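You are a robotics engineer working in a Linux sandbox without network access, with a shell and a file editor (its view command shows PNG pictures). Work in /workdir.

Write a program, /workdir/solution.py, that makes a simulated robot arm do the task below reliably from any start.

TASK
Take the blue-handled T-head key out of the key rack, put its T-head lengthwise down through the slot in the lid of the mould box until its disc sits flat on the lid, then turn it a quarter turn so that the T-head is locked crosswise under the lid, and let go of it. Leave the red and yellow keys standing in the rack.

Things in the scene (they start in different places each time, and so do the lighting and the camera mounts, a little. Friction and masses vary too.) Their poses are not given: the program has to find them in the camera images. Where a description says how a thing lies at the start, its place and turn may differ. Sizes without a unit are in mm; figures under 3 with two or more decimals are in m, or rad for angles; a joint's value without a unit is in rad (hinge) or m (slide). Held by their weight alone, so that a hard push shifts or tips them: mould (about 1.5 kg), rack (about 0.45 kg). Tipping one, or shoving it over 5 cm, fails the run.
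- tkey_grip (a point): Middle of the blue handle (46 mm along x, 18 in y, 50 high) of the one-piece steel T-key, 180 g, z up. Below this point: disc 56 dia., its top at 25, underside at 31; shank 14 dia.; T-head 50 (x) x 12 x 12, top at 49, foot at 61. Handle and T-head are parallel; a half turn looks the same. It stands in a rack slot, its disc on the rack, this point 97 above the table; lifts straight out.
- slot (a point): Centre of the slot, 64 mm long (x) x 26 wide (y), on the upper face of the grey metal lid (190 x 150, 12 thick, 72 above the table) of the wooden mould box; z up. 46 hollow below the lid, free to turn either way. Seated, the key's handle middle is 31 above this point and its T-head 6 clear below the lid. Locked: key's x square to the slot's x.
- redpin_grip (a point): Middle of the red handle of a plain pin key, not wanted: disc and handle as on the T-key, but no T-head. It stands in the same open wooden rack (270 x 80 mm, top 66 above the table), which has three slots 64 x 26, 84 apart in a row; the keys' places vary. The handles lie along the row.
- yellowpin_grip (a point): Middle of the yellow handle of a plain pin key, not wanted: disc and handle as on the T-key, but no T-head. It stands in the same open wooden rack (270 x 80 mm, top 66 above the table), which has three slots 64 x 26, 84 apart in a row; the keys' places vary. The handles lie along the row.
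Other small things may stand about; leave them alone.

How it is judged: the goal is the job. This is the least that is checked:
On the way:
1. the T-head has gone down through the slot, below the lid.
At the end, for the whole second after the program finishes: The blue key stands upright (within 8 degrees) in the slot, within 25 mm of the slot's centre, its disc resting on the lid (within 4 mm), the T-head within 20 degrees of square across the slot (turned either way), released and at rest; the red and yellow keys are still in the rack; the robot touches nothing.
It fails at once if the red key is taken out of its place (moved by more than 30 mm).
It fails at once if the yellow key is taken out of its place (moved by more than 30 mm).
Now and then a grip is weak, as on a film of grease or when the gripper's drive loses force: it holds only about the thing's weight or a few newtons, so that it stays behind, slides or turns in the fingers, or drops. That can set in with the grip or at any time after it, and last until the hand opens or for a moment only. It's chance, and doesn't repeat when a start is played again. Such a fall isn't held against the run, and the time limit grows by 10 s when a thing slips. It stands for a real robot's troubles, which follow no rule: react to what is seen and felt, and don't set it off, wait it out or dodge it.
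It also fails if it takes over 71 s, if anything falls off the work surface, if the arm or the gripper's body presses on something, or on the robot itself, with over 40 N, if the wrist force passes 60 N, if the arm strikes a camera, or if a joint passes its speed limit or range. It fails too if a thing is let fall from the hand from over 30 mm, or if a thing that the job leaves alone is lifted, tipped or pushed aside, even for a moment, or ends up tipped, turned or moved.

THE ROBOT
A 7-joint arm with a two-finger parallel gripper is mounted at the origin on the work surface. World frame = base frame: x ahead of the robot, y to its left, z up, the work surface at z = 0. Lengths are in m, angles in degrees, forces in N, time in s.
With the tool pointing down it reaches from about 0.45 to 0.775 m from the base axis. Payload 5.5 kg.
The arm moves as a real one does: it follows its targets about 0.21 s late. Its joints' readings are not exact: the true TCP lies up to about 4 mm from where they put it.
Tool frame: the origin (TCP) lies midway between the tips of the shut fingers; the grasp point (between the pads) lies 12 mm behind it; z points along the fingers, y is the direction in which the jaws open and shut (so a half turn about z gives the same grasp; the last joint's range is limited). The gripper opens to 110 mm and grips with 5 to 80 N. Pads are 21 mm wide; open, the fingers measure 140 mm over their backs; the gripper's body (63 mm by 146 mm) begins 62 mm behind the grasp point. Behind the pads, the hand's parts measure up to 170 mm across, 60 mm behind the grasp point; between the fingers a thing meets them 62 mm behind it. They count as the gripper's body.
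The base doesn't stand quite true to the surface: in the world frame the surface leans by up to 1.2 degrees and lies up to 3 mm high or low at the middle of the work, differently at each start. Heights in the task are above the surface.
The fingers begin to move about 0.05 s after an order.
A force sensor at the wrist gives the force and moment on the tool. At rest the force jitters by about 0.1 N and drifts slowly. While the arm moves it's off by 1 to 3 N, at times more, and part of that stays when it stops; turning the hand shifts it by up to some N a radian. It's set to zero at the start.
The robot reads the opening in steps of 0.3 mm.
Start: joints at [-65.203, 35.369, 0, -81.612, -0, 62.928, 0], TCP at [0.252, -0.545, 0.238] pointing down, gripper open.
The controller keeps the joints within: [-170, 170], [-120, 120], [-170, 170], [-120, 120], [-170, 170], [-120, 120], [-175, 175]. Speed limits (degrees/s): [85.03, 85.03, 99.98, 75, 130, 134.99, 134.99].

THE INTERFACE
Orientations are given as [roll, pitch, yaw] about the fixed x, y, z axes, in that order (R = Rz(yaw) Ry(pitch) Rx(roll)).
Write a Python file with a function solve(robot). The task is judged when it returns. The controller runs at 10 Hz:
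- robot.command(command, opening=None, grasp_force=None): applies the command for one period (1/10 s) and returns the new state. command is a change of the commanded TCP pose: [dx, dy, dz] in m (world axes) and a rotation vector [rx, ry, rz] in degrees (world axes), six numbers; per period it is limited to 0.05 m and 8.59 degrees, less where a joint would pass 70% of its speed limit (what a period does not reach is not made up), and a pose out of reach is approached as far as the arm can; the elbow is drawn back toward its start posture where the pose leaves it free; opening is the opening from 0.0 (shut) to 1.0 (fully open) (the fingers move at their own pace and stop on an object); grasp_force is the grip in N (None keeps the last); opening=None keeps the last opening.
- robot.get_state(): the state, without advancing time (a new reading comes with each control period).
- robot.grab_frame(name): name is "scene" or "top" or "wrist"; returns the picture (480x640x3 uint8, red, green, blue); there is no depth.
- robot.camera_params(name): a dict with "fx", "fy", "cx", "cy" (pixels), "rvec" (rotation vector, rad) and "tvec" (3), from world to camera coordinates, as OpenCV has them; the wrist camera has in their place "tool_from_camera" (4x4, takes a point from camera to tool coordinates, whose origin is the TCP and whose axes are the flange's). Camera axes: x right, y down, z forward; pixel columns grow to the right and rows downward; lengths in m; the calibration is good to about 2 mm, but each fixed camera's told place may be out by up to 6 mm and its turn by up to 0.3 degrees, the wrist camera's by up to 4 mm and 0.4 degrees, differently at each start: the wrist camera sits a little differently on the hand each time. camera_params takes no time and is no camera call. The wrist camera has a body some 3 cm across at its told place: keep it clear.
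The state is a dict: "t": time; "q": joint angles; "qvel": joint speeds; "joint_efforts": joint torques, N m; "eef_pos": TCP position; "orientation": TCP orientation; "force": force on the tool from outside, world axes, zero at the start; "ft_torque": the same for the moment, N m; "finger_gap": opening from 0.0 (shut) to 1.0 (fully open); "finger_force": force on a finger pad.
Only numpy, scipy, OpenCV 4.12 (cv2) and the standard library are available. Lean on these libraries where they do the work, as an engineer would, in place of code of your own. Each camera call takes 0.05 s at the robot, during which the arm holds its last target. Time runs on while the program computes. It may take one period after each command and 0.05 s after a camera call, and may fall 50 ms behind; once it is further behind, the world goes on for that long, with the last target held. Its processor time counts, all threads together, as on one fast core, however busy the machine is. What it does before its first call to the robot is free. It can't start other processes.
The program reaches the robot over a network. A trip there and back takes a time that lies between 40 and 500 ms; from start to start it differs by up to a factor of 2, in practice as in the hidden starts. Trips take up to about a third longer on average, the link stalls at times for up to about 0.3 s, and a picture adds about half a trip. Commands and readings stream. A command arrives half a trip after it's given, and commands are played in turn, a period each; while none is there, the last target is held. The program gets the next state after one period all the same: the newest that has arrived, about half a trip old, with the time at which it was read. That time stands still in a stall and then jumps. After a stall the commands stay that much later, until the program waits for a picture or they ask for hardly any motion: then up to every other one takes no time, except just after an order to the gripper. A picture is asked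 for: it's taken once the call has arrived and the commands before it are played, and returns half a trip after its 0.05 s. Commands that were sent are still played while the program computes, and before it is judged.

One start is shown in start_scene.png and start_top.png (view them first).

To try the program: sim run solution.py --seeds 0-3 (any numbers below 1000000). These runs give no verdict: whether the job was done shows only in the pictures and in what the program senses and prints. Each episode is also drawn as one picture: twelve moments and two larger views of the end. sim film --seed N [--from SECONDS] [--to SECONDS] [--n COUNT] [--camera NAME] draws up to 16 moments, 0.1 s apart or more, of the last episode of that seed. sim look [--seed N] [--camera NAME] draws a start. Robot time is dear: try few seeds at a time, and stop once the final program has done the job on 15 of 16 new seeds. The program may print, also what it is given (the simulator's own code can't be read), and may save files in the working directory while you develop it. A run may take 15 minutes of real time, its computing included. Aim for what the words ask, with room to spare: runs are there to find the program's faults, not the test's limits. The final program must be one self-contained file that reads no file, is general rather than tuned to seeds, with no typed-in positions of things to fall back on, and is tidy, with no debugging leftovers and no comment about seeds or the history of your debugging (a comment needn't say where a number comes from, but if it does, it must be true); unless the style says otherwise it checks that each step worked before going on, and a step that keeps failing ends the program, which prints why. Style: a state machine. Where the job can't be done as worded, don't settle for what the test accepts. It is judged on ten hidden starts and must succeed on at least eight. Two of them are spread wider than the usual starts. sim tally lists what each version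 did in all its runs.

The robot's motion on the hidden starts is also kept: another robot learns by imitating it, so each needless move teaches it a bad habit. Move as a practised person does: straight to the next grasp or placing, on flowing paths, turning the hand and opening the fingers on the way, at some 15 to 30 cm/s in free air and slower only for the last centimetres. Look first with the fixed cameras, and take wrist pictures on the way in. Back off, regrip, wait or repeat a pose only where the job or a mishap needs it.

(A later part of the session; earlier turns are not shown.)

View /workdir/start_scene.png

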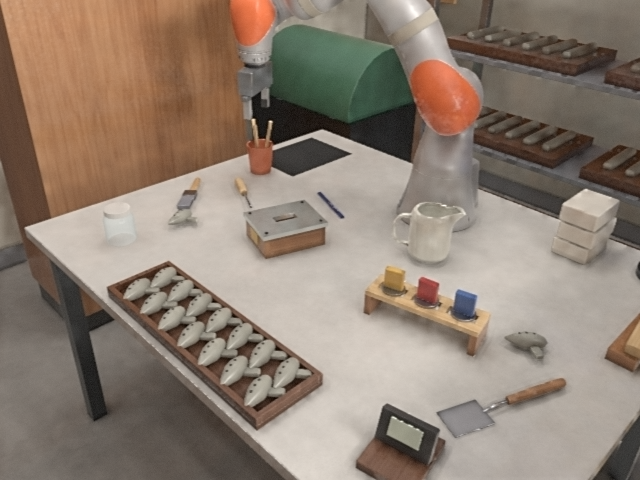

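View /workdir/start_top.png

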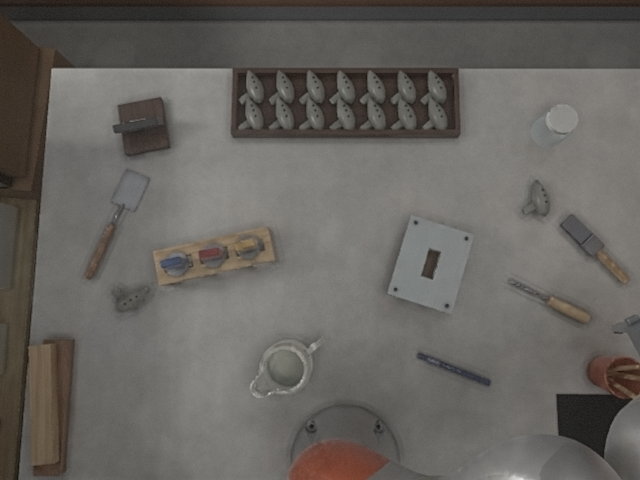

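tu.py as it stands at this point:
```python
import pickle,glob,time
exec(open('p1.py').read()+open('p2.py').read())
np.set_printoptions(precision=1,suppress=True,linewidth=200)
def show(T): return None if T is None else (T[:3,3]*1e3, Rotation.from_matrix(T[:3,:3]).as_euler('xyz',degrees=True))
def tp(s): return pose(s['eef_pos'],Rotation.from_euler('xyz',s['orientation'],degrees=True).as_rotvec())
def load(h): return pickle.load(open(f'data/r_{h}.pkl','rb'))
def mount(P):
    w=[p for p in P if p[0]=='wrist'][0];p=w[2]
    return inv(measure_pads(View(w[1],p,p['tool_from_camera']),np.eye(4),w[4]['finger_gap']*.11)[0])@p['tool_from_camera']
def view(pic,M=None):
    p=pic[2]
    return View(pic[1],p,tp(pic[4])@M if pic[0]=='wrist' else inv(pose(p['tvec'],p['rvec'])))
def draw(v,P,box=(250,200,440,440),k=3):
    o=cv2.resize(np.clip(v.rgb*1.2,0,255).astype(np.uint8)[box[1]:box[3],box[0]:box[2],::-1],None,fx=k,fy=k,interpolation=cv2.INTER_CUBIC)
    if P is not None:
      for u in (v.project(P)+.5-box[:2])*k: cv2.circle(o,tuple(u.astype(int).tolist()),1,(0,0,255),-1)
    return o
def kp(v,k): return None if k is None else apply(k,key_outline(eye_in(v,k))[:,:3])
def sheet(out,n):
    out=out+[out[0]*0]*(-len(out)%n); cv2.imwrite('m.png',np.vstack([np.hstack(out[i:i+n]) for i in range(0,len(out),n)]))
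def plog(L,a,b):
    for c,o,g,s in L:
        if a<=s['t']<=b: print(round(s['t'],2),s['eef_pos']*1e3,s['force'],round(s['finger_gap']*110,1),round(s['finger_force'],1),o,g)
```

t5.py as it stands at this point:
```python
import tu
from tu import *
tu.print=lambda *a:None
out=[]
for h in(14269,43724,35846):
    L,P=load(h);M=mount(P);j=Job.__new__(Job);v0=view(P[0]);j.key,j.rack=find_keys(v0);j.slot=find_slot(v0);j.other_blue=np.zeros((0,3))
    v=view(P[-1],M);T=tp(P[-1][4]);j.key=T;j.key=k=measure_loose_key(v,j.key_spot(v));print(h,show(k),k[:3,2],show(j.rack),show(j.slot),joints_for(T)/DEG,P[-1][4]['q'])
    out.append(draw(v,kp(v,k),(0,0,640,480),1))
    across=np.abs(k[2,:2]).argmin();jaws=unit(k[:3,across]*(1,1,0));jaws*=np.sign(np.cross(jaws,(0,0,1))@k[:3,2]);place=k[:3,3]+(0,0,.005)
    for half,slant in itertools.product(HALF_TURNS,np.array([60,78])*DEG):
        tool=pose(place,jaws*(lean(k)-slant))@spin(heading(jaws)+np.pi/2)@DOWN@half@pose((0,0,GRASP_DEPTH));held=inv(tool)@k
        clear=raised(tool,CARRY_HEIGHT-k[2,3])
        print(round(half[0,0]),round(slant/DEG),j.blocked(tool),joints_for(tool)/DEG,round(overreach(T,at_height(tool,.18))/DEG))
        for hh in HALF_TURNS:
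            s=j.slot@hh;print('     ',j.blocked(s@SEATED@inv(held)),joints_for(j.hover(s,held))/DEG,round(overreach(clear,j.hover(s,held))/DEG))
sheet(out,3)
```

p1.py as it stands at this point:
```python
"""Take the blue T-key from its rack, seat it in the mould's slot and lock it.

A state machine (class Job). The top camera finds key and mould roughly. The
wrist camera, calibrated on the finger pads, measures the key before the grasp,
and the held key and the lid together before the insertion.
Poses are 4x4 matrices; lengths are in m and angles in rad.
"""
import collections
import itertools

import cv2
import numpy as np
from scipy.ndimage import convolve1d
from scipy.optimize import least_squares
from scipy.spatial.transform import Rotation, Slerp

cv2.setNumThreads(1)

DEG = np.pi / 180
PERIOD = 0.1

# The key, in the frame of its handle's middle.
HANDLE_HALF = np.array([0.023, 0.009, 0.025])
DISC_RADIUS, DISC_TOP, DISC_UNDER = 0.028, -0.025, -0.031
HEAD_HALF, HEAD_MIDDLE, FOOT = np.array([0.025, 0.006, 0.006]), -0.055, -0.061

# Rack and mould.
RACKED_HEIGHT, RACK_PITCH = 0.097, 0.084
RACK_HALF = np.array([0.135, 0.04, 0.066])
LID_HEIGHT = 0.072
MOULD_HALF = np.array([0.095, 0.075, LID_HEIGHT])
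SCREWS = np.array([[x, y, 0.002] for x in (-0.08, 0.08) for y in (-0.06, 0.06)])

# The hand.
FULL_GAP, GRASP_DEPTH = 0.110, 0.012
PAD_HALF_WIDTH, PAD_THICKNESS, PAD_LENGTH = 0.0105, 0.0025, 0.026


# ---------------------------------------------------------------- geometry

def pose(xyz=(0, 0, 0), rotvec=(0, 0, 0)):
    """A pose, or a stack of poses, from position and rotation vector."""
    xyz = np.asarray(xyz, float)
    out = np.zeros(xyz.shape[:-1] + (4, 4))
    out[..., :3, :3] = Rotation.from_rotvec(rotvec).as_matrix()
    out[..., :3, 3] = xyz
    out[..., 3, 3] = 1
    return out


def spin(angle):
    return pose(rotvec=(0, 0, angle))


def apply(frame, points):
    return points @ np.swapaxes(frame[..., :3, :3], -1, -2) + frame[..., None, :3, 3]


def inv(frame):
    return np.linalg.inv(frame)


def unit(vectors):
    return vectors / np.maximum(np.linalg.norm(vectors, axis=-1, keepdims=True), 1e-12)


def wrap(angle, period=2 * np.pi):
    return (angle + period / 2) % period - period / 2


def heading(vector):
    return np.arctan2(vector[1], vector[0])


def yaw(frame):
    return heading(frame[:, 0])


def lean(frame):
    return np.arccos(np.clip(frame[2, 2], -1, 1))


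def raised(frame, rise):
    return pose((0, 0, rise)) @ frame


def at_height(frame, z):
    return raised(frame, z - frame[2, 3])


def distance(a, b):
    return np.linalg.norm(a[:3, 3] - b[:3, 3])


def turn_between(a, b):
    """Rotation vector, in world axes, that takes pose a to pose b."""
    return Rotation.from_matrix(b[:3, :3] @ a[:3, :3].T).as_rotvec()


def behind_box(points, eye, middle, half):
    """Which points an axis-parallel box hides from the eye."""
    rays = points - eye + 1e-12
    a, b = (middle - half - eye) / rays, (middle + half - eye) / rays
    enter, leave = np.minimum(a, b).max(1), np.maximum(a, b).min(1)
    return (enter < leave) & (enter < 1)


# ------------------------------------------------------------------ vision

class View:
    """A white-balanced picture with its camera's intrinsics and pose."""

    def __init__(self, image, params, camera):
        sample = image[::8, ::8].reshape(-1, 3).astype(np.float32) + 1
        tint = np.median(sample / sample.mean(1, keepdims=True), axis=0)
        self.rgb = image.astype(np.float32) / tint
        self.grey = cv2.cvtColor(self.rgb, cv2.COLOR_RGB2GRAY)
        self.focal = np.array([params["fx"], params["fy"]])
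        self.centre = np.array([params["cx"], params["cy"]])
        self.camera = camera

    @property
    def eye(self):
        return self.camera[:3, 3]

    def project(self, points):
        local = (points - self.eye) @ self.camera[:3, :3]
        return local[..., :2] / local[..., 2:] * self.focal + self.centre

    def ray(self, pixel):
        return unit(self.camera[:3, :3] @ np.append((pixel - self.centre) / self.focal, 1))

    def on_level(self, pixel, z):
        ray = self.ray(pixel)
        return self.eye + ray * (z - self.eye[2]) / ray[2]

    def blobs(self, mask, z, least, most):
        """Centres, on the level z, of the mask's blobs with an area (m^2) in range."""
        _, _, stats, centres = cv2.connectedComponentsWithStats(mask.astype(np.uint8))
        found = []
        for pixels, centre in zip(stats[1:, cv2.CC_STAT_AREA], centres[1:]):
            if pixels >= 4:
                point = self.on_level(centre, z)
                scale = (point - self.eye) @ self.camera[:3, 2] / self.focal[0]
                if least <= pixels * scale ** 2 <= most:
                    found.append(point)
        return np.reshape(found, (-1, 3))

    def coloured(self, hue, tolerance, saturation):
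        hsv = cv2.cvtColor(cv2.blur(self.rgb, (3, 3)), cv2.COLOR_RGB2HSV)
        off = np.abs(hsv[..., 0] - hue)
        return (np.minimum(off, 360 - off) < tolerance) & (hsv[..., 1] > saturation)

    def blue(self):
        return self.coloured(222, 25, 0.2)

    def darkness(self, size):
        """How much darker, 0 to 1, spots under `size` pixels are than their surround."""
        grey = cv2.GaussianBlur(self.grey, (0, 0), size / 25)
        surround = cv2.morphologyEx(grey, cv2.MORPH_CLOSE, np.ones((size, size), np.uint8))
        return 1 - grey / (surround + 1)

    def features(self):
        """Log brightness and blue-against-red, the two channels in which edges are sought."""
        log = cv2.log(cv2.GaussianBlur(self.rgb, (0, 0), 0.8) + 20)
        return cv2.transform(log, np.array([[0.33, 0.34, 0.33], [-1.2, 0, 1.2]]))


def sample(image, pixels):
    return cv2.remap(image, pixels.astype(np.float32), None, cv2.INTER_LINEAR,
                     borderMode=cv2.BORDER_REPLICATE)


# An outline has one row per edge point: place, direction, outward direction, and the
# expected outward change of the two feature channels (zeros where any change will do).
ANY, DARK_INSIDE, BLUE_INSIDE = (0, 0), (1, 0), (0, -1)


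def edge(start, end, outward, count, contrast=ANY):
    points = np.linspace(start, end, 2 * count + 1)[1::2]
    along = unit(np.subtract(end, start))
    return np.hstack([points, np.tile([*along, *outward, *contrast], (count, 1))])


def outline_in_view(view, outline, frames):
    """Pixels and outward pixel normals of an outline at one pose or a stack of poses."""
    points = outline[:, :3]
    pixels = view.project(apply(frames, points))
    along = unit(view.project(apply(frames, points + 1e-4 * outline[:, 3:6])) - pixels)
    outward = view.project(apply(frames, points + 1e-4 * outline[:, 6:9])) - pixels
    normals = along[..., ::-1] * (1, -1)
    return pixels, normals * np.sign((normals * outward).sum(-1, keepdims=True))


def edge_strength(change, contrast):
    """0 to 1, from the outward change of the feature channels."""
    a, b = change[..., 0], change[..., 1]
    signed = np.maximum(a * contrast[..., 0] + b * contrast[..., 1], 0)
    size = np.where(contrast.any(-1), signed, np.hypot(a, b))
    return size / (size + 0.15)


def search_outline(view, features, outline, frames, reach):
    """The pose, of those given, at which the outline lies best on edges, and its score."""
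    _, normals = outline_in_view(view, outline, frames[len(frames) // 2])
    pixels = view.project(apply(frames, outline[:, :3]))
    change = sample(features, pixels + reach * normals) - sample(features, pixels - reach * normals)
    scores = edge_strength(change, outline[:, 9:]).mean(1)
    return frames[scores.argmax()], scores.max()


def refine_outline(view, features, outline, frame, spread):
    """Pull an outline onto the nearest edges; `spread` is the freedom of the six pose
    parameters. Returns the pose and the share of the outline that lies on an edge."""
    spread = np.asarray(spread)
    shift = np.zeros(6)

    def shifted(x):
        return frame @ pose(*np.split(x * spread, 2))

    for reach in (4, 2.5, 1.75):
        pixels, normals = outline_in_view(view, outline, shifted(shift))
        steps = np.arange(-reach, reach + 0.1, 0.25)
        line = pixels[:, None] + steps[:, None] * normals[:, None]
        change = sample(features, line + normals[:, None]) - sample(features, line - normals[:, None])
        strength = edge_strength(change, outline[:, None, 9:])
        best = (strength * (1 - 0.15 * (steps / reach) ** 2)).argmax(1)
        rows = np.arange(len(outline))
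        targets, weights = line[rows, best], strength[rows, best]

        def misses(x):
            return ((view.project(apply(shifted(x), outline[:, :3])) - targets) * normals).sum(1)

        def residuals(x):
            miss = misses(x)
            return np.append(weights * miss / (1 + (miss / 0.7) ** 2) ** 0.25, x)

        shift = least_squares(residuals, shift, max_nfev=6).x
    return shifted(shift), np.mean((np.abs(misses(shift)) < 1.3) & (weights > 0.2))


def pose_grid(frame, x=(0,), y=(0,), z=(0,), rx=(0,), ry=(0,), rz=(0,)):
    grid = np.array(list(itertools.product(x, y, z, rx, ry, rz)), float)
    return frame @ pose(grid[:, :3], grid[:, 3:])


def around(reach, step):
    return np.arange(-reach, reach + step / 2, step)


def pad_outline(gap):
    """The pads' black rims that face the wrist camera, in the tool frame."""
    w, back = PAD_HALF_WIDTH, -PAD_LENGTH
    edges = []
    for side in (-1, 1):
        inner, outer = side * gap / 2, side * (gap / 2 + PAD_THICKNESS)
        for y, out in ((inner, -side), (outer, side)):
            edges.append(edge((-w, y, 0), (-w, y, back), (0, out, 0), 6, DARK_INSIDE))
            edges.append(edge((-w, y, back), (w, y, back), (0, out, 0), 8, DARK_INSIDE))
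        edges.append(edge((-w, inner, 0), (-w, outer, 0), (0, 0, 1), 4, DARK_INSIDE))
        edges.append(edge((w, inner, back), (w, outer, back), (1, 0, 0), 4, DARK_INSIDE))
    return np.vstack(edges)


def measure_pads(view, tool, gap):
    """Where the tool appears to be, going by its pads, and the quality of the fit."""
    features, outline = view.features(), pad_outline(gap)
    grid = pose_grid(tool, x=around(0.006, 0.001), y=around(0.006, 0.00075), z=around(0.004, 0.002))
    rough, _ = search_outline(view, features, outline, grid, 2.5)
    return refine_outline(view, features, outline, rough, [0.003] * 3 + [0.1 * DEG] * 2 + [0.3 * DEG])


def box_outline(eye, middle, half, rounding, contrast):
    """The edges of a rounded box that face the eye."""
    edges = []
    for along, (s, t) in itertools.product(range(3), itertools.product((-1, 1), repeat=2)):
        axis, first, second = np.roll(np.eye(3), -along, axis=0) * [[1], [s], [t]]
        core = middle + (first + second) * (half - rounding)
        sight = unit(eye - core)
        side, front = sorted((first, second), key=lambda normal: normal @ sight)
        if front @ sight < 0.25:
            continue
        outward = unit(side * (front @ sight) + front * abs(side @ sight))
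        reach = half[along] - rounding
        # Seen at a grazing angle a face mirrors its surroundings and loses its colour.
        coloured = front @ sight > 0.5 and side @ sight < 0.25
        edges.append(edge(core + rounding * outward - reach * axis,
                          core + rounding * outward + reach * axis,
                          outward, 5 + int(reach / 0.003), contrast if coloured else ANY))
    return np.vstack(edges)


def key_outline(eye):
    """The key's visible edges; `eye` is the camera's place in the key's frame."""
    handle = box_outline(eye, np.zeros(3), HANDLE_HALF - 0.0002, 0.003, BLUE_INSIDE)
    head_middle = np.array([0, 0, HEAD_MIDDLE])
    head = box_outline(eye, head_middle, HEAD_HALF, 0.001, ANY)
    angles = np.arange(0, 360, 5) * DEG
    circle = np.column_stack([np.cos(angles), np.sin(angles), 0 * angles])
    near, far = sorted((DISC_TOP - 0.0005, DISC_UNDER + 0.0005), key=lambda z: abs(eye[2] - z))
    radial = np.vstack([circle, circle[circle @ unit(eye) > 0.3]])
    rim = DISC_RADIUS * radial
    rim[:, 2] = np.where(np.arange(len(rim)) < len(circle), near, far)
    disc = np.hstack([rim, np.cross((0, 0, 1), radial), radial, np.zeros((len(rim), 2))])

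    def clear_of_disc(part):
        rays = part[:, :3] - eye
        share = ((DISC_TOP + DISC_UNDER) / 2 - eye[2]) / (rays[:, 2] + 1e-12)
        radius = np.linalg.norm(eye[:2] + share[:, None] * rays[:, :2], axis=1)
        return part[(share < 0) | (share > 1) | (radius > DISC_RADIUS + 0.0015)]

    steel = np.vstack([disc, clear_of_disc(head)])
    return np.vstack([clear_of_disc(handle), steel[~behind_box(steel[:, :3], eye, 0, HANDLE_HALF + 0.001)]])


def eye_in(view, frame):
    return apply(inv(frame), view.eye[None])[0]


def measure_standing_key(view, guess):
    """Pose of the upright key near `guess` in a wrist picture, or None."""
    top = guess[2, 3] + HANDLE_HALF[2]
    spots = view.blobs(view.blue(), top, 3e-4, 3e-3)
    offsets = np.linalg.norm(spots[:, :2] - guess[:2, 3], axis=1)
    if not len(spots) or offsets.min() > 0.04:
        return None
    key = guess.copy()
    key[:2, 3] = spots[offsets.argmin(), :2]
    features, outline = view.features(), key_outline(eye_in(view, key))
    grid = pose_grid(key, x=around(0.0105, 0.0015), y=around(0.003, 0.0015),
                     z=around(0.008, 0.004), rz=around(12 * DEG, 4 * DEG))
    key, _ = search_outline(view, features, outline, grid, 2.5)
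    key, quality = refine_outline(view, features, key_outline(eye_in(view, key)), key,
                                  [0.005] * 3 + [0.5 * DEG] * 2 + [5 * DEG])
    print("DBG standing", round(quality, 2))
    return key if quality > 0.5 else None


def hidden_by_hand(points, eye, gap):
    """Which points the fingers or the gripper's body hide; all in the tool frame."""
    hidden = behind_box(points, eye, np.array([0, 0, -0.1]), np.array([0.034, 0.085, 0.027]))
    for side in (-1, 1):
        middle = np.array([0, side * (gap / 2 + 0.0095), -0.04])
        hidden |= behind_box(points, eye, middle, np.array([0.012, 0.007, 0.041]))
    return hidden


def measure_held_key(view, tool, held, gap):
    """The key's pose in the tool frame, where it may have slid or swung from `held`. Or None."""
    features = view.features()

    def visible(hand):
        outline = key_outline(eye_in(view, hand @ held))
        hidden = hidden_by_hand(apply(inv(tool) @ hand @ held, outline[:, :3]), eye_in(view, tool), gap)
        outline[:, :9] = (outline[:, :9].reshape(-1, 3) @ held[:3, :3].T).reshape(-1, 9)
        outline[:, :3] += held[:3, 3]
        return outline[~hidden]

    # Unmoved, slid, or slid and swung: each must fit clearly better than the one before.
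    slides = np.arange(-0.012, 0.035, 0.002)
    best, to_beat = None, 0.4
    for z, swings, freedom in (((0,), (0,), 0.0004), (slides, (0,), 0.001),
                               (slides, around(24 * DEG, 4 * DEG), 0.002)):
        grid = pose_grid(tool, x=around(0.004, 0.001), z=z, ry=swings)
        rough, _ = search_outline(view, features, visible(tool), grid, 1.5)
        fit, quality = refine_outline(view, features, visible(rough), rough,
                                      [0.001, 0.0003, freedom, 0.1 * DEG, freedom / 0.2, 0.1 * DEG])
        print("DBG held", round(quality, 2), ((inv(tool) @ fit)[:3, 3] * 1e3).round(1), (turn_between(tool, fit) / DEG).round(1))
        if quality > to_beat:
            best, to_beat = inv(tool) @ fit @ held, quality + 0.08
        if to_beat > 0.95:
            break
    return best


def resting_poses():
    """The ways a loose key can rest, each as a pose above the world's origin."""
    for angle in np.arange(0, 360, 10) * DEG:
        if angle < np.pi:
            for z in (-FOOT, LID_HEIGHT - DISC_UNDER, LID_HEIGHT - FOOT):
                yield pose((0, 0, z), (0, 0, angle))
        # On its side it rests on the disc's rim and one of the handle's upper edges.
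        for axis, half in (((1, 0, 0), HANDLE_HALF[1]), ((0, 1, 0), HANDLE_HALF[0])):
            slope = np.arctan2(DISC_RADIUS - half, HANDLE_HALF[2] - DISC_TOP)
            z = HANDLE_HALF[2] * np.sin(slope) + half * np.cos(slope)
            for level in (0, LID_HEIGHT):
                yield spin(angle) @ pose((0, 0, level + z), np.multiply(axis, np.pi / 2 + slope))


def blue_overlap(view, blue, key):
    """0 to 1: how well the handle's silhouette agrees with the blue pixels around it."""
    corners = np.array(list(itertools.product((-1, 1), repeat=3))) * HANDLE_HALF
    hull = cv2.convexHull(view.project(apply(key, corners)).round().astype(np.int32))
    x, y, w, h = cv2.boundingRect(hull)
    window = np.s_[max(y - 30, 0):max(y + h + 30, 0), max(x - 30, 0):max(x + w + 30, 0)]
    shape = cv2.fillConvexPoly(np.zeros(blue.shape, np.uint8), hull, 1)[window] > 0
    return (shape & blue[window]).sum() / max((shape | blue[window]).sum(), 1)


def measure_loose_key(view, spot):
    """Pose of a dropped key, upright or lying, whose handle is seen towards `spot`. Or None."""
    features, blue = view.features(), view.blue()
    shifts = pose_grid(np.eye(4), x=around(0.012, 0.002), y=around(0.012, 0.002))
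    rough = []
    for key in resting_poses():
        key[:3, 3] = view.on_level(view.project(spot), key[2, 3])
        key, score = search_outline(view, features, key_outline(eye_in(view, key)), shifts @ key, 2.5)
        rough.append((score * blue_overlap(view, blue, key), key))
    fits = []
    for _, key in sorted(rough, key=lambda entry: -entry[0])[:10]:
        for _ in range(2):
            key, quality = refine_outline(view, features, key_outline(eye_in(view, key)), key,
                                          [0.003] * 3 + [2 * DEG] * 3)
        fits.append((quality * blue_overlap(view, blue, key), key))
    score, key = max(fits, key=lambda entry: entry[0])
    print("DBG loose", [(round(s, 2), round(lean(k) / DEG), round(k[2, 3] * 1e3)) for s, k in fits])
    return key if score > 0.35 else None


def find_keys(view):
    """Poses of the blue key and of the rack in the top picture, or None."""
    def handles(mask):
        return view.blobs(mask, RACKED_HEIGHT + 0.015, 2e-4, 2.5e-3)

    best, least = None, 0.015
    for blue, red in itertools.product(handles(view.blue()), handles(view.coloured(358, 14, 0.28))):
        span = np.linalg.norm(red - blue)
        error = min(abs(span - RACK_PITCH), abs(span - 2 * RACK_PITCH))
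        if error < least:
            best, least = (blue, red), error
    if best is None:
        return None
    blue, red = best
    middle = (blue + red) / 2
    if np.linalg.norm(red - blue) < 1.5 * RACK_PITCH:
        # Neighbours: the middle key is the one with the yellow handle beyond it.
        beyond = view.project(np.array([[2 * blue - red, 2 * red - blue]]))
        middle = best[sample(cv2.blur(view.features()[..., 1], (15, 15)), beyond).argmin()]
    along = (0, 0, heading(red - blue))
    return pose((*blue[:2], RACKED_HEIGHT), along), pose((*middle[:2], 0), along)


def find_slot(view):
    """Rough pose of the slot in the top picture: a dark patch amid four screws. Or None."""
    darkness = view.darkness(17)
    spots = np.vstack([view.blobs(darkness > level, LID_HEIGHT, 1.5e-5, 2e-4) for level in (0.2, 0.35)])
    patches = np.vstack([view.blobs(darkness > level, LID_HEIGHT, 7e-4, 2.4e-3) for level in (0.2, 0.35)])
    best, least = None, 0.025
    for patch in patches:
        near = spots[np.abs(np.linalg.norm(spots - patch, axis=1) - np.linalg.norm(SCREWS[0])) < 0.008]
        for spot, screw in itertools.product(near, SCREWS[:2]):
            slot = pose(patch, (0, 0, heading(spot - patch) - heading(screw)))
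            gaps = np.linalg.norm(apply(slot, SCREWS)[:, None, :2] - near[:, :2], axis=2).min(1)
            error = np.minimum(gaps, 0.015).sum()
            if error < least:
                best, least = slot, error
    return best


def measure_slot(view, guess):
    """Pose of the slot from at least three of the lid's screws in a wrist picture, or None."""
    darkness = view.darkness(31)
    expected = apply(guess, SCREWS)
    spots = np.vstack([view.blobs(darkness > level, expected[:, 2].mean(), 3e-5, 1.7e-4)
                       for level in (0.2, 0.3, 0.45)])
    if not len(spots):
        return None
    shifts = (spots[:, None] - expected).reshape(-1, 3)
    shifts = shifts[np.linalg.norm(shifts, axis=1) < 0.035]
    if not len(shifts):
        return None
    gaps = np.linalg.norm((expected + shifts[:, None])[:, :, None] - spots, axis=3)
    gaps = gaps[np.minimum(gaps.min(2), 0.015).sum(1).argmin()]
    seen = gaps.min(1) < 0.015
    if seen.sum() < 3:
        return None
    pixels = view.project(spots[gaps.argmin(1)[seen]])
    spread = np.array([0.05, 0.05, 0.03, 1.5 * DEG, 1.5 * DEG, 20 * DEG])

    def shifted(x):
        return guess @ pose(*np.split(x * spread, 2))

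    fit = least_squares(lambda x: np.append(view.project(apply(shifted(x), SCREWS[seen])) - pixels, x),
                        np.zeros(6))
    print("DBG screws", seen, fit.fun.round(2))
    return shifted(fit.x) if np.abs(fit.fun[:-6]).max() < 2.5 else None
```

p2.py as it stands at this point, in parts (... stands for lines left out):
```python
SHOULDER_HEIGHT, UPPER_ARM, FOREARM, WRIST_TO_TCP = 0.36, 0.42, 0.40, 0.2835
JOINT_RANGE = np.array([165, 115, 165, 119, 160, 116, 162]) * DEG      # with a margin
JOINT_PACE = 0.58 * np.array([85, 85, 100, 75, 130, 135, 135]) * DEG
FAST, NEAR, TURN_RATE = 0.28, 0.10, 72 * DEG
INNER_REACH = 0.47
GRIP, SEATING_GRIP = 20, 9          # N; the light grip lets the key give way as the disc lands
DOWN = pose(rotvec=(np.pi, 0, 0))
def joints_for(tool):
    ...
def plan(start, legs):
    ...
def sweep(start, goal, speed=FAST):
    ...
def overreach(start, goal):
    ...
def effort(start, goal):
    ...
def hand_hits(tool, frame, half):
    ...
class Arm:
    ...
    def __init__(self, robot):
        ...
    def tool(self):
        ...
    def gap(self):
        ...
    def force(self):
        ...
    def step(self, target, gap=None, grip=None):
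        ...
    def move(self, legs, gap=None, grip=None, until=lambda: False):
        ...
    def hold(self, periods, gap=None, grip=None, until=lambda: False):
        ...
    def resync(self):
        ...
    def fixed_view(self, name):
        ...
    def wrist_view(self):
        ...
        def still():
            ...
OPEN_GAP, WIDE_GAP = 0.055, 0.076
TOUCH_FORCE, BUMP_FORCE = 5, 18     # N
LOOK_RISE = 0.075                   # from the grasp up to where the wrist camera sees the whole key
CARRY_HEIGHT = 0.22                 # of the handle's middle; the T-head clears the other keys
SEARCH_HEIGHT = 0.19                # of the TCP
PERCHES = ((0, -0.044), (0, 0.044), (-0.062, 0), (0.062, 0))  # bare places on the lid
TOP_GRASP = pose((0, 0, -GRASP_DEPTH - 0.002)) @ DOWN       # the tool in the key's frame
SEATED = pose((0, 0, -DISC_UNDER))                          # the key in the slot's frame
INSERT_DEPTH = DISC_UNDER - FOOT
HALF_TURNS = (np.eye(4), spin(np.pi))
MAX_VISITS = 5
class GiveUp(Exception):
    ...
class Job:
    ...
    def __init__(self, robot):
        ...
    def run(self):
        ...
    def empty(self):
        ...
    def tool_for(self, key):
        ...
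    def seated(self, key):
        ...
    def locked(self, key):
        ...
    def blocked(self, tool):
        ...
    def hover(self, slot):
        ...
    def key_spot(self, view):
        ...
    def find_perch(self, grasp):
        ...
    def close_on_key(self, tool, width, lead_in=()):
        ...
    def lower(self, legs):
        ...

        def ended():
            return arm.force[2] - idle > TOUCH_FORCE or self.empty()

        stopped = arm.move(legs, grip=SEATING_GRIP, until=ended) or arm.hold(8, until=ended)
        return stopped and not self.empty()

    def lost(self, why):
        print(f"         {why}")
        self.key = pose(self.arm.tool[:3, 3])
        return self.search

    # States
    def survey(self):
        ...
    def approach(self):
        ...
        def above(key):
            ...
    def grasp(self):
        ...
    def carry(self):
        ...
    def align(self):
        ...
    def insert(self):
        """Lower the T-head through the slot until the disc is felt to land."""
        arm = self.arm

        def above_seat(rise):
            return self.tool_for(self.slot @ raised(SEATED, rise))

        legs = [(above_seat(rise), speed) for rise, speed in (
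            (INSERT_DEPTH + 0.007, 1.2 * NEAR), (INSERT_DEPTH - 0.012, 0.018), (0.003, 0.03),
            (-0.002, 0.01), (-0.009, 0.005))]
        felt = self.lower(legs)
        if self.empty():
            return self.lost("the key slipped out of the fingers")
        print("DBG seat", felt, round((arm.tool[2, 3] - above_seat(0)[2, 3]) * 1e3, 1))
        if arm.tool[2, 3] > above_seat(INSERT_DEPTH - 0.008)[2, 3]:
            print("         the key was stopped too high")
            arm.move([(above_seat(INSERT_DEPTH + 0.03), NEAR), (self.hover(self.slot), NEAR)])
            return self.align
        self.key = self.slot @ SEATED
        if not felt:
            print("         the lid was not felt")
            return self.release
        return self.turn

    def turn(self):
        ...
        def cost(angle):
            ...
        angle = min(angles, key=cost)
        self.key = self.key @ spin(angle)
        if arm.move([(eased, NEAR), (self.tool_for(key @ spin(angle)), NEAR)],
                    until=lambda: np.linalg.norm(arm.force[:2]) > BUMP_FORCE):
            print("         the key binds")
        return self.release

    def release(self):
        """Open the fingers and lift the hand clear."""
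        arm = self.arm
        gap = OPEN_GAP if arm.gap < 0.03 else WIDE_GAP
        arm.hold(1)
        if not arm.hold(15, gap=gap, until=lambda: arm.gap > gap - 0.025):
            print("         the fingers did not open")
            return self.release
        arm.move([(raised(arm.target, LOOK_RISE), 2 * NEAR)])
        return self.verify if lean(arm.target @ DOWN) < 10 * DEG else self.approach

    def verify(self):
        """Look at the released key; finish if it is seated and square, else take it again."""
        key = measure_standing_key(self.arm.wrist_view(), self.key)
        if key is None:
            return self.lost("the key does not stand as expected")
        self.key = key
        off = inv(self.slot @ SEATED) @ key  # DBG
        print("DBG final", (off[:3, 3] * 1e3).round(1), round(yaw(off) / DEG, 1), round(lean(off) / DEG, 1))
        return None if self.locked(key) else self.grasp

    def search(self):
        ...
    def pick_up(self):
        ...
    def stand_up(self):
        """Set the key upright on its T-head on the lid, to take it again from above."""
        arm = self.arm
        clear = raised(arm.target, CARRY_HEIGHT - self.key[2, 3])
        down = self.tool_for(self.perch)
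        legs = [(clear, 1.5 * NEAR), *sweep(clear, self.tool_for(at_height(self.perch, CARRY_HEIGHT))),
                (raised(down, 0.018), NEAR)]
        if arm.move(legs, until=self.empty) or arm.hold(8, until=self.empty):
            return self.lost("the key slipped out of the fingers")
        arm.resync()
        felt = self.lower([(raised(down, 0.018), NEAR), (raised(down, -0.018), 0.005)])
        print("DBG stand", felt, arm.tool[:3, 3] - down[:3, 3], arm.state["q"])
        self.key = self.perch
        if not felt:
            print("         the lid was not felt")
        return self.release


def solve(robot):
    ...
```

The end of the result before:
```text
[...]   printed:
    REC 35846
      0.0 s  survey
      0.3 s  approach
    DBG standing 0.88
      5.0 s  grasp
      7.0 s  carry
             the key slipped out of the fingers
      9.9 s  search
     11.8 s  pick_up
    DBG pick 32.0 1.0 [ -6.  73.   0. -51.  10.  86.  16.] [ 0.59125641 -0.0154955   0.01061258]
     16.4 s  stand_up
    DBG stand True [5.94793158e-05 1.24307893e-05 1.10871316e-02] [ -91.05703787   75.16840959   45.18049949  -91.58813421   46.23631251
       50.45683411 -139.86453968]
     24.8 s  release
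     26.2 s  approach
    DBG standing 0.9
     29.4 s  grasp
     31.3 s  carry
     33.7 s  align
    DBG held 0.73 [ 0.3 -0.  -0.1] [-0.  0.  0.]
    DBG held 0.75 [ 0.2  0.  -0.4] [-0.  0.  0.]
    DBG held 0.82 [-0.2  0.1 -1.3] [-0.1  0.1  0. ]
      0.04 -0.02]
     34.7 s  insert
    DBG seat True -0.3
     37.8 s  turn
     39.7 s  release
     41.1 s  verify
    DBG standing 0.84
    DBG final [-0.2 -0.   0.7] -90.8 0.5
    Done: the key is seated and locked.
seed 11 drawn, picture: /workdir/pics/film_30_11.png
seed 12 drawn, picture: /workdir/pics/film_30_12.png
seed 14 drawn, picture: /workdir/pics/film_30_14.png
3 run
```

```bash
cd /workdir; cat > t5.py <<'E'
import tu,sys
from tu import *
out=[]
for h in sys.argv[1:]:
    L,P=load(h);M=mount(P);j=Job.__new__(Job);j.other_blue=np.zeros((0,3))
    for p in P[2:]:
        if p[0]!='wrist': continue
        v=view(p,M);j.key=tp(p[4]);sp=j.key_spot(v);k=None if sp is None else measure_loose_key(v,sp);print(h,p[4]['t'],show(k))
        out.append(draw(v,kp(v,k),(0,0,640,480),1))
sheet(out,3)
E
python3 t5.py 14269 | sed 's/np.float64//g'; sim film --seed 14 --from 12 --to 31 --n 12
```

View /workdir/m.png

View /workdir/pics/film_30_11.png

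```text
DBG loose [((0.28), 94, 23), ((0.27), 112, 16), ((0.27), 112, 17), ((0.27), 97, 22), ((0.22), 94, 26), ((0.22), 94, 27), ((0.25), 99, 21), ((0.19), 109, 17), ((0.2), 95, 26), ((0.19), 111, 14)]
14269 11.2417 None
DBG loose [((0.42), 110, 19), ((0.43), 2, 103), ((0.42), 111, 21), ((0.43), 111, 15), ((0.43), 4, 101), ((0.37), 114, 16), ((0.24), 106, 16), ((0.35), 2, 57), ((0.24), 110, 17), ((0.31), 109, 14)]
14269 14.7167 (array([505. ,  47.3, 101.3]), array([ 0.1,  4.5, 30. ]))
DBG loose [((0.28), 108, 17), ((0.34), 113, 16), ((0.3), 110, 18), ((0.25), 112, 15), ((0.27), 108, 17), ((0.24), 111, 17), ((0.26), 108, 14), ((0.26), 107, 12), ((0.29), 110, 17), ((0.26), 112, 17)]
14269 18.1917 None
DBG loose [((0.33), 111, 13), ((0.3), 113, 17), ((0.3), 106, 17), ((0.31), 107, 18), ((0.29), 111, 11), ((0.29), 111, 16), ((0.27), 109, 15), ((0.29), 112, 15), ((0.32), 110, 15), ((0.27), 2, 58)]
14269 20.0583 None
DBG loose [((0.38), 106, 17), ((0.31), 111, 14), ((0.24), 110, 14), ((0.27), 113, 14), ((0.28), 3, 59), ((0.31), 110, 16), ((0.29), 111, 13), ((0.25), 4, 59), ((0.29), 1, 61), ((0.25), 113, 17)]
14269 22.1167 (array([502.5,  61. ,  17.5]), array([105.8,   0.5, 100. ]))
DBG loose [((0.38), 1, 138), ((0.41), 112, 88), ((0.41), 2, 137), ((0.37), 109, 90), ((0.4), 3, 136), ((0.41), 5, 133), ((0.38), 112, 88), ((0.41), 108, 89), ((0.36), 111, 91), ((0.39), 113, 88)]
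14269 43.8417 (array([ 598.7, -251.9,   88.8]), array([107.8,  -0.3, 141.4]))
DBG loose [((0.42), 111, 87), ((0.4), 2, 136), ((0.42), 2, 138), ((0.37), 111, 89), ((0.42), 2, 134), ((0.38), 110, 91), ((0.39), 4, 134), ((0.38), 111, 89), ((0.42), 113, 88), ((0.43), 108, 89)]
14269 45.6 (array([ 598.4, -251.2,   89.3]), array([107.9,  -0.2, 141.2]))
picture: /workdir/pics/part_0_14.png
```

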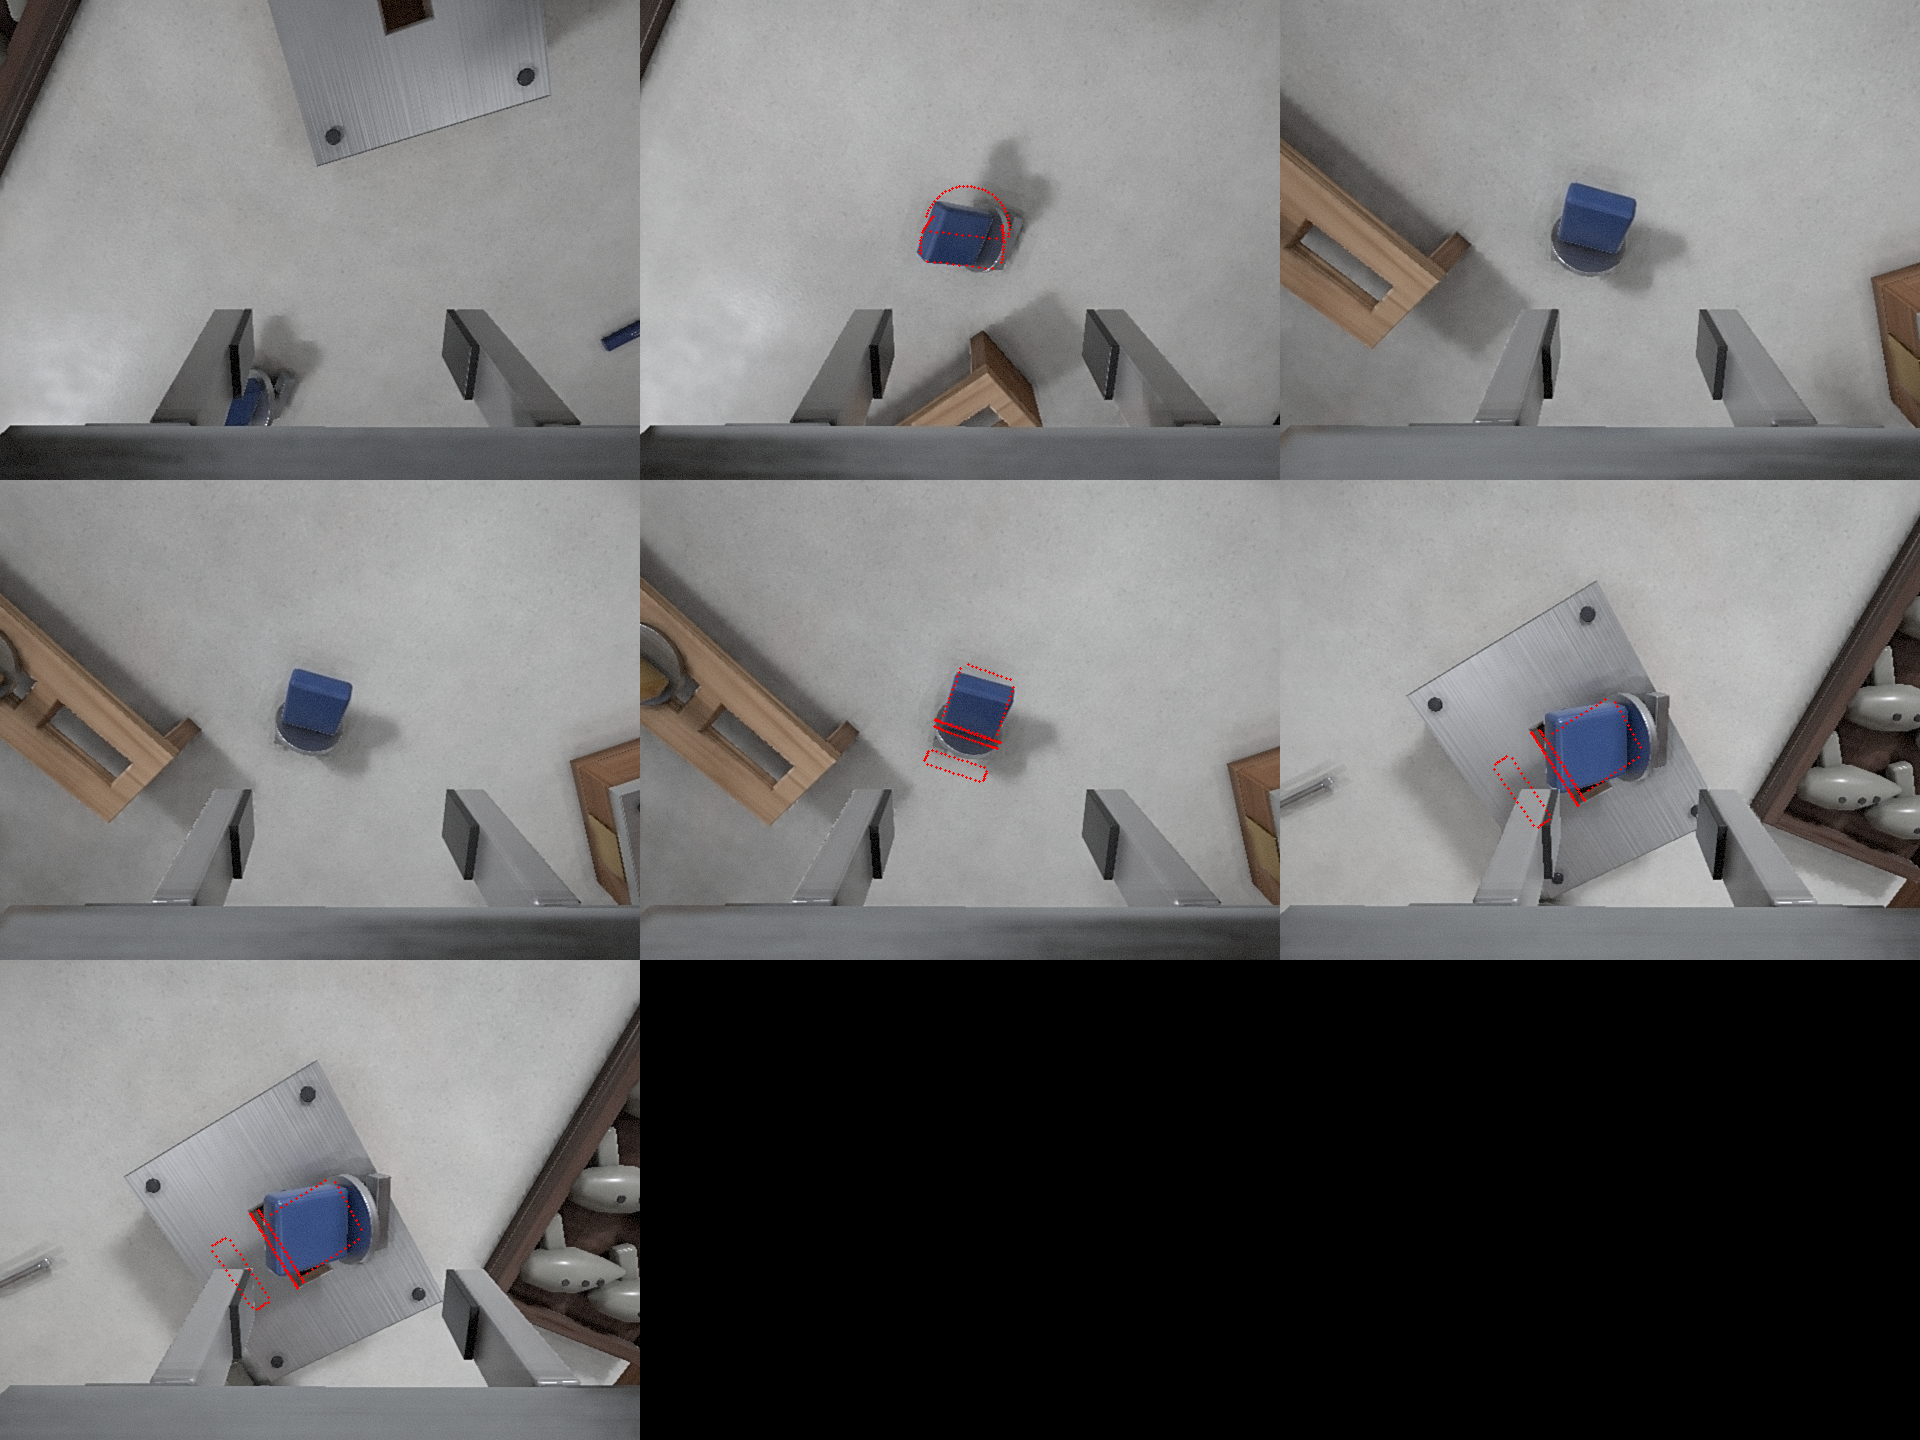

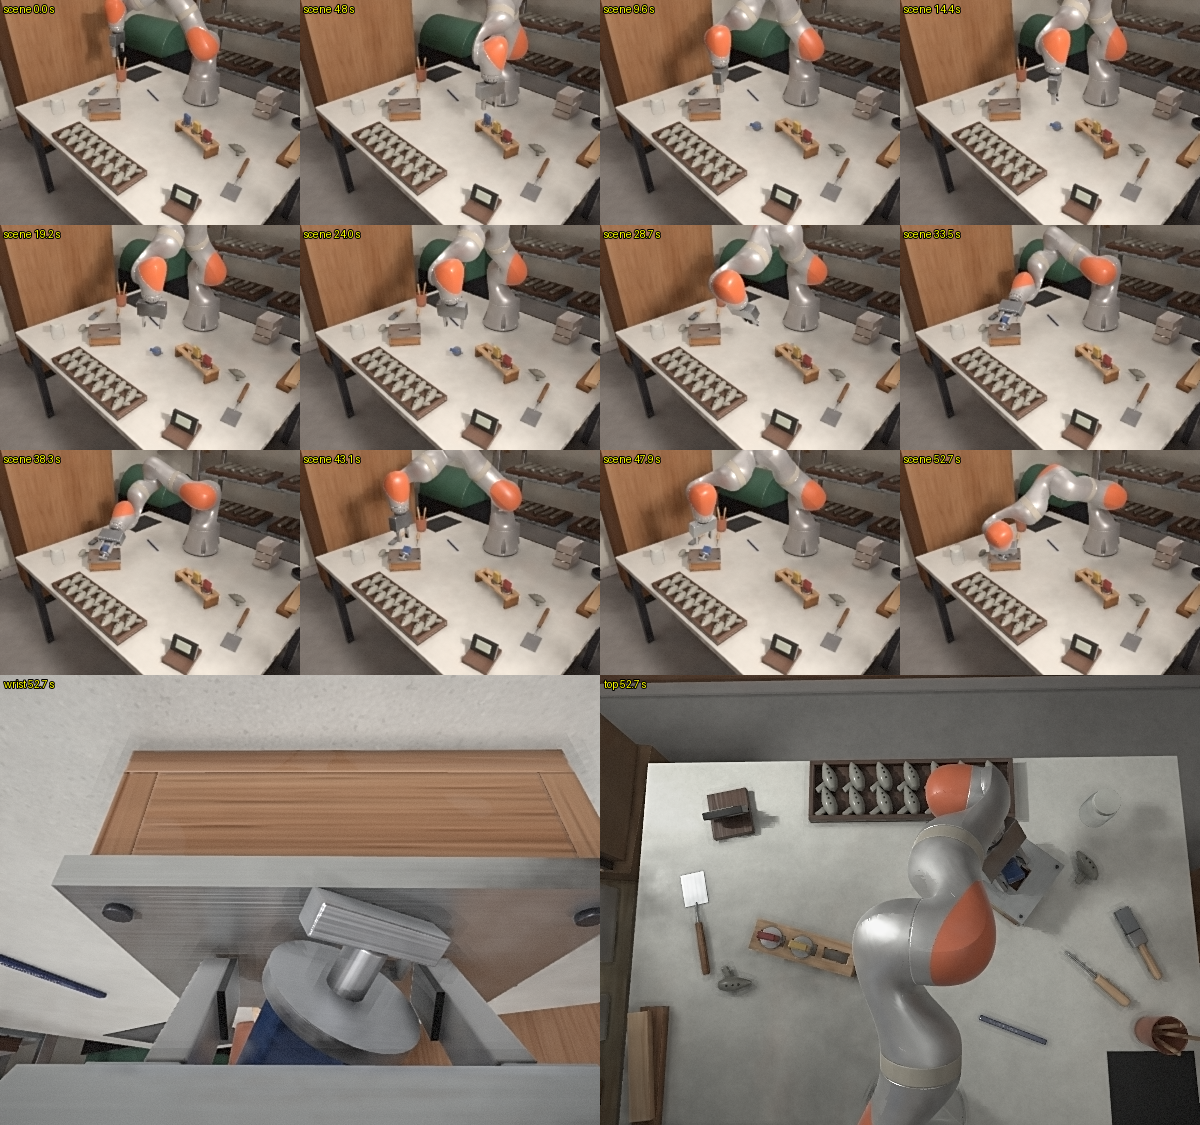

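```bash
cd /workdir; python3 - <<'E'
def rep(a,b):
    global s
    assert a in s,a
    s=s.replace(a,b)
s=open('p1.py').read()
a=s.index("def resting_poses");b=s.index("def blue_overlap")
s=s[:a]+'''def resting_poses():
    """The ways a loose key can rest, each as a pose above the world's origin."""
    # Toppled, it rests on the disc's rim and an edge of the handle's top or of the T-head's foot.
    props = (((1, 0, 0), HANDLE_HALF[1], HANDLE_HALF[2], DISC_TOP),
             ((0, 1, 0), HANDLE_HALF[0], HANDLE_HALF[2], DISC_TOP),
             ((1, 0, 0), HEAD_HALF[1], FOOT, DISC_UNDER))
    for angle in np.arange(0, 360, 10) * DEG:
        if angle < np.pi:
            for z in (-FOOT, LID_HEIGHT - DISC_UNDER, LID_HEIGHT - FOOT):
                yield pose((0, 0, z), (0, 0, angle))
        for axis, half, prop, rim in props:
            tilt = np.pi / 2 + np.arctan((DISC_RADIUS - half) / (prop - rim))
            z = half * np.sin(tilt) - prop * np.cos(tilt)
            for level in (0, LID_HEIGHT):
                yield spin(angle) @ pose((0, 0, level + z), np.multiply(axis, tilt))


'''+s[b:]
rep("score > 0.35","score > 0.47");rep("key if quality > 0.5","key if quality > 0.6")
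open('p1.py','w').write(s)
s=open('p2.py').read()
a=s.index("    def release");b=s.index("    def verify")
s=s[:a]+'''    def release(self):
        self.let_go()
        return self.verify

'''+s[b:]
rep("    def lost(self, why)",'''    def let_go(self):
        """Open the fingers and lift the hand clear."""
        arm = self.arm
        gap = OPEN_GAP if arm.gap < 0.03 else WIDE_GAP
        arm.hold(1)
        if not arm.hold(30, gap=gap, until=lambda: arm.gap > gap - 0.025):
            raise GiveUp("the fingers do not open")
        arm.move([(raised(arm.target, LOOK_RISE), 2 * NEAR)])

    def lost(self, why)''')
rep('''            print("         the lid was not felt")
        return self.release
''','''            print("         the lid was not felt")
        self.let_go()
        return self.approach
''')
open('p2.py','w').write(s)
E
python3 t5.py 14269 43724 35846 45957| sed 's/np.float64//g'
```

View /workdir/pics/part_0_14.png

```text
DBG loose [((0.28), 94, 23), ((0.27), 112, 16), ((0.27), 112, 17), ((0.27), 97, 22), ((0.22), 94, 26), ((0.22), 94, 27), ((0.25), 99, 21), ((0.19), 109, 17), ((0.2), 95, 26), ((0.19), 111, 14)]
14269 11.2417 None
DBG loose [((0.65), 54, 30), ((0.62), 53, 33), ((0.42), 110, 19), ((0.43), 2, 103), ((0.42), 111, 21), ((0.43), 111, 15), ((0.43), 4, 101), ((0.49), 49, 38), ((0.52), 54, 33), ((0.37), 114, 16)]
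14269 14.7167 (array([500. ,  65.2,  30.4]), array([ 54.1,  -0.1, 105.1]))
DBG loose [((0.72), 52, 32), ((0.71), 51, 32), ((0.57), 51, 37), ((0.28), 108, 17), ((0.44), 50, 40), ((0.34), 113, 16), ((0.3), 110, 18), ((0.25), 112, 15), ((0.27), 108, 17), ((0.24), 111, 17)]
14269 18.1917 (array([500.2,  62. ,  32.1]), array([ 51.9,   0.3, 106.1]))
DBG loose [((0.67), 50, 31), ((0.67), 50, 31), ((0.54), 49, 36), ((0.6), 49, 35), ((0.33), 111, 13), ((0.3), 113, 17), ((0.3), 106, 17), ((0.27), 51, 41), ((0.31), 107, 18), ((0.29), 111, 11)]
14269 20.0583 (array([501. ,  62.3,  31.2]), array([ 49.7,   1.2, 104.4]))
DBG loose [((0.65), 50, 31), ((0.66), 50, 31), ((0.54), 49, 37), ((0.38), 106, 17), ((0.3), 50, 41), ((0.52), 49, 37), ((0.31), 111, 14), ((0.24), 110, 14), ((0.27), 113, 14), ((0.28), 3, 59)]
14269 22.1167 (array([501.2,  62.1,  31.4]), array([ 49.5,   1.1, 104.8]))
DBG loose [((0.68), 56, 111), ((0.54), 57, 112), ((0.39), 55, 112), ((0.38), 1, 138), ((0.41), 112, 88), ((0.41), 53, 113), ((0.37), 56, 111), ((0.41), 2, 137), ((0.37), 109, 90), ((0.4), 3, 136)]
14269 43.8417 (array([ 592.2, -246.8,  110.6]), array([ 55.9,  -1.9, -67.6]))
DBG loose [((0.68), 56, 111), ((0.66), 56, 111), ((0.65), 56, 112), ((0.42), 111, 87), ((0.4), 2, 136), ((0.42), 54, 114), ((0.42), 2, 138), ((0.37), 111, 89), ((0.42), 2, 134), ((0.38), 110, 91)]
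14269 45.6 (array([ 592.3, -246.6,  110.9]), array([ 56. ,  -1.8, -67.8]))
DBG loose [((0.22), 1, 100), ((0.29), 56, 109), ((0.28), 2, 102), ((0.27), 3, 100), ((0.36), 112, 21), ((0.26), 2, 103), ((0.27), 3, 100), ((0.36), 109, 10), ((0.29), 2, 99), ((0.27), 1, 102)]
43724 10.2417 None
DBG loose [((0.39), 95, 98), ((0.58), 96, 98), ((0.42), 92, 25), ((0.34), 2, 106), ((0.53), 94, 26), ((0.35), 2, 107), ((0.37), 3, 61), ((0.3), 2, 62), ((0.3), 96, 25), ((0.25), 95, 97)]
43724 13.1 (array([ 460. , -156.5,   97.8]), array([176.3,  83.7, 140.5]))
DBG loose [((0.62), 3, 112), ((0.53), 2, 132), ((0.31), 2, 61), ((0.52), 2, 131), ((0.33), 3, 62), ((0.28), 1, 59), ((0.31), 1, 60), ((0.31), 97, 97), ((0.28), 1, 60), ((0.44), 2, 105)]
43724 30.0667 (array([438.3, -84.7, 111.6]), array([-1.1, -2.5, 62.8]))
DBG loose [((0.24), 56, 109), ((0.3), 55, 109), ((0.37), 109, 12), ((0.32), 3, 103), ((0.29), 2, 98), ((0.27), 1, 103), ((0.28), 1, 101), ((0.33), 110, 21), ((0.26), 54, 110), ((0.29), 2, 100)]
43724 35.65 None
DBG loose [((0.73), 2, 104), ((0.7), 2, 104), ((0.34), 93, 98), ((0.34), 4, 62), ((0.58), 2, 106), ((0.54), 2, 106), ((0.4), 1, 106), ((0.29), 96, 96), ((0.48), 6, 64), ((0.41), 1, 128)]
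43724 43.4 (array([ 416. , -132.5,  104.5]), array([-1. ,  1.2, 63.3]))
DBG loose [((0.51), 111, 18), ((0.55), 111, 17), ((0.3), 109, 15), ((0.21), 94, 25), ((0.29), 96, 24), ((0.26), 111, 16), ((0.21), 98, 25), ((0.26), 56, 41), ((0.19), 112, 17), ((0.2), 53, 41)]
35846 11.7583 (array([597. , -18.3,  16.8]), array([111.5,   2.4,  64.2]))
DBG loose [((0.77), 2, 136), ((0.59), 2, 111), ((0.41), 0, 107), ((0.76), 2, 135), ((0.72), 2, 135), ((0.37), 2, 104), ((0.29), 1, 106), ((0.34), 4, 62), ((0.31), 94, 98), ((0.32), 2, 61)]
35846 29.2917 (array([ 506.6, -335.1,  135.6]), array([ -0.2,   2.1, 121.8]))
DBG loose [((0.29), 3, 135), ((0.26), 2, 104), ((0.25), 1, 101), ((0.26), 1, 103), ((0.27), 1, 133), ((0.28), 106, 15), ((0.27), 2, 99), ((0.31), 4, 134), ((0.27), 2, 134), ((0.23), 2, 100)]
35846 34.5667 None
DBG loose [((0.65), 1, 106), ((0.66), 1, 106), ((0.45), 1, 107), ((0.3), 96, 101), ((0.4), 3, 63), ((0.39), 1, 107), ((0.29), 95, 24), ((0.37), 0, 123), ((0.3), 0, 124), ((0.29), 1, 107)]
35846 42.0083 (array([ 486.7, -301. ,  105.9]), array([ -0.6,  -0.5, 117.4]))
DBG loose [((0.67), 2, 101), ((0.69), 2, 100), ((0.46), 2, 66), ((0.49), 2, 101), ((0.66), 2, 101), ((0.45), 2, 63), ((0.39), 92, 100), ((0.32), 95, 28), ((0.4), 97, 98), ((0.41), 99, 22)]
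45957 10.025 (array([448.1,  91.5, 100.2]), array([ 0.7, -1.4, 82.1]))
DBG loose [((0.72), 1, 101), ((0.7), 1, 101), ((0.62), 1, 101), ((0.43), 2, 73), ((0.41), 97, 98), ((0.37), 96, 98), ((0.42), 1, 101), ((0.36), 94, 26), ((0.36), 2, 100), ((0.29), 92, 95)]
45957 12.8417 (array([448.2,  92. , 100.6]), array([ 0.5,  1. , 81.4]))
DBG loose [((0.26), 2, 132), ((0.31), 3, 101), ((0.32), 1, 101), ((0.3), 3, 98), ((0.25), 1, 99), ((0.32), 2, 135), ((0.31), 2, 97), ((0.26), 2, 104), ((0.28), 56, 111), ((0.29), 55, 112)]
45957 18.4583 None
DBG loose [((0.81), 2, 105), ((0.79), 1, 105), ((0.8), 2, 105), ((0.34), 96, 98), ((0.34), 0, 65), ((0.45), 3, 127), ((0.44), 3, 65), ((0.43), 3, 129), ((0.44), 1, 106), ((0.44), 2, 106)]
45957 25.9833 (array([ 549.5, -203.5,  104.8]), array([ 0.9,  1.4, 61.5]))
```

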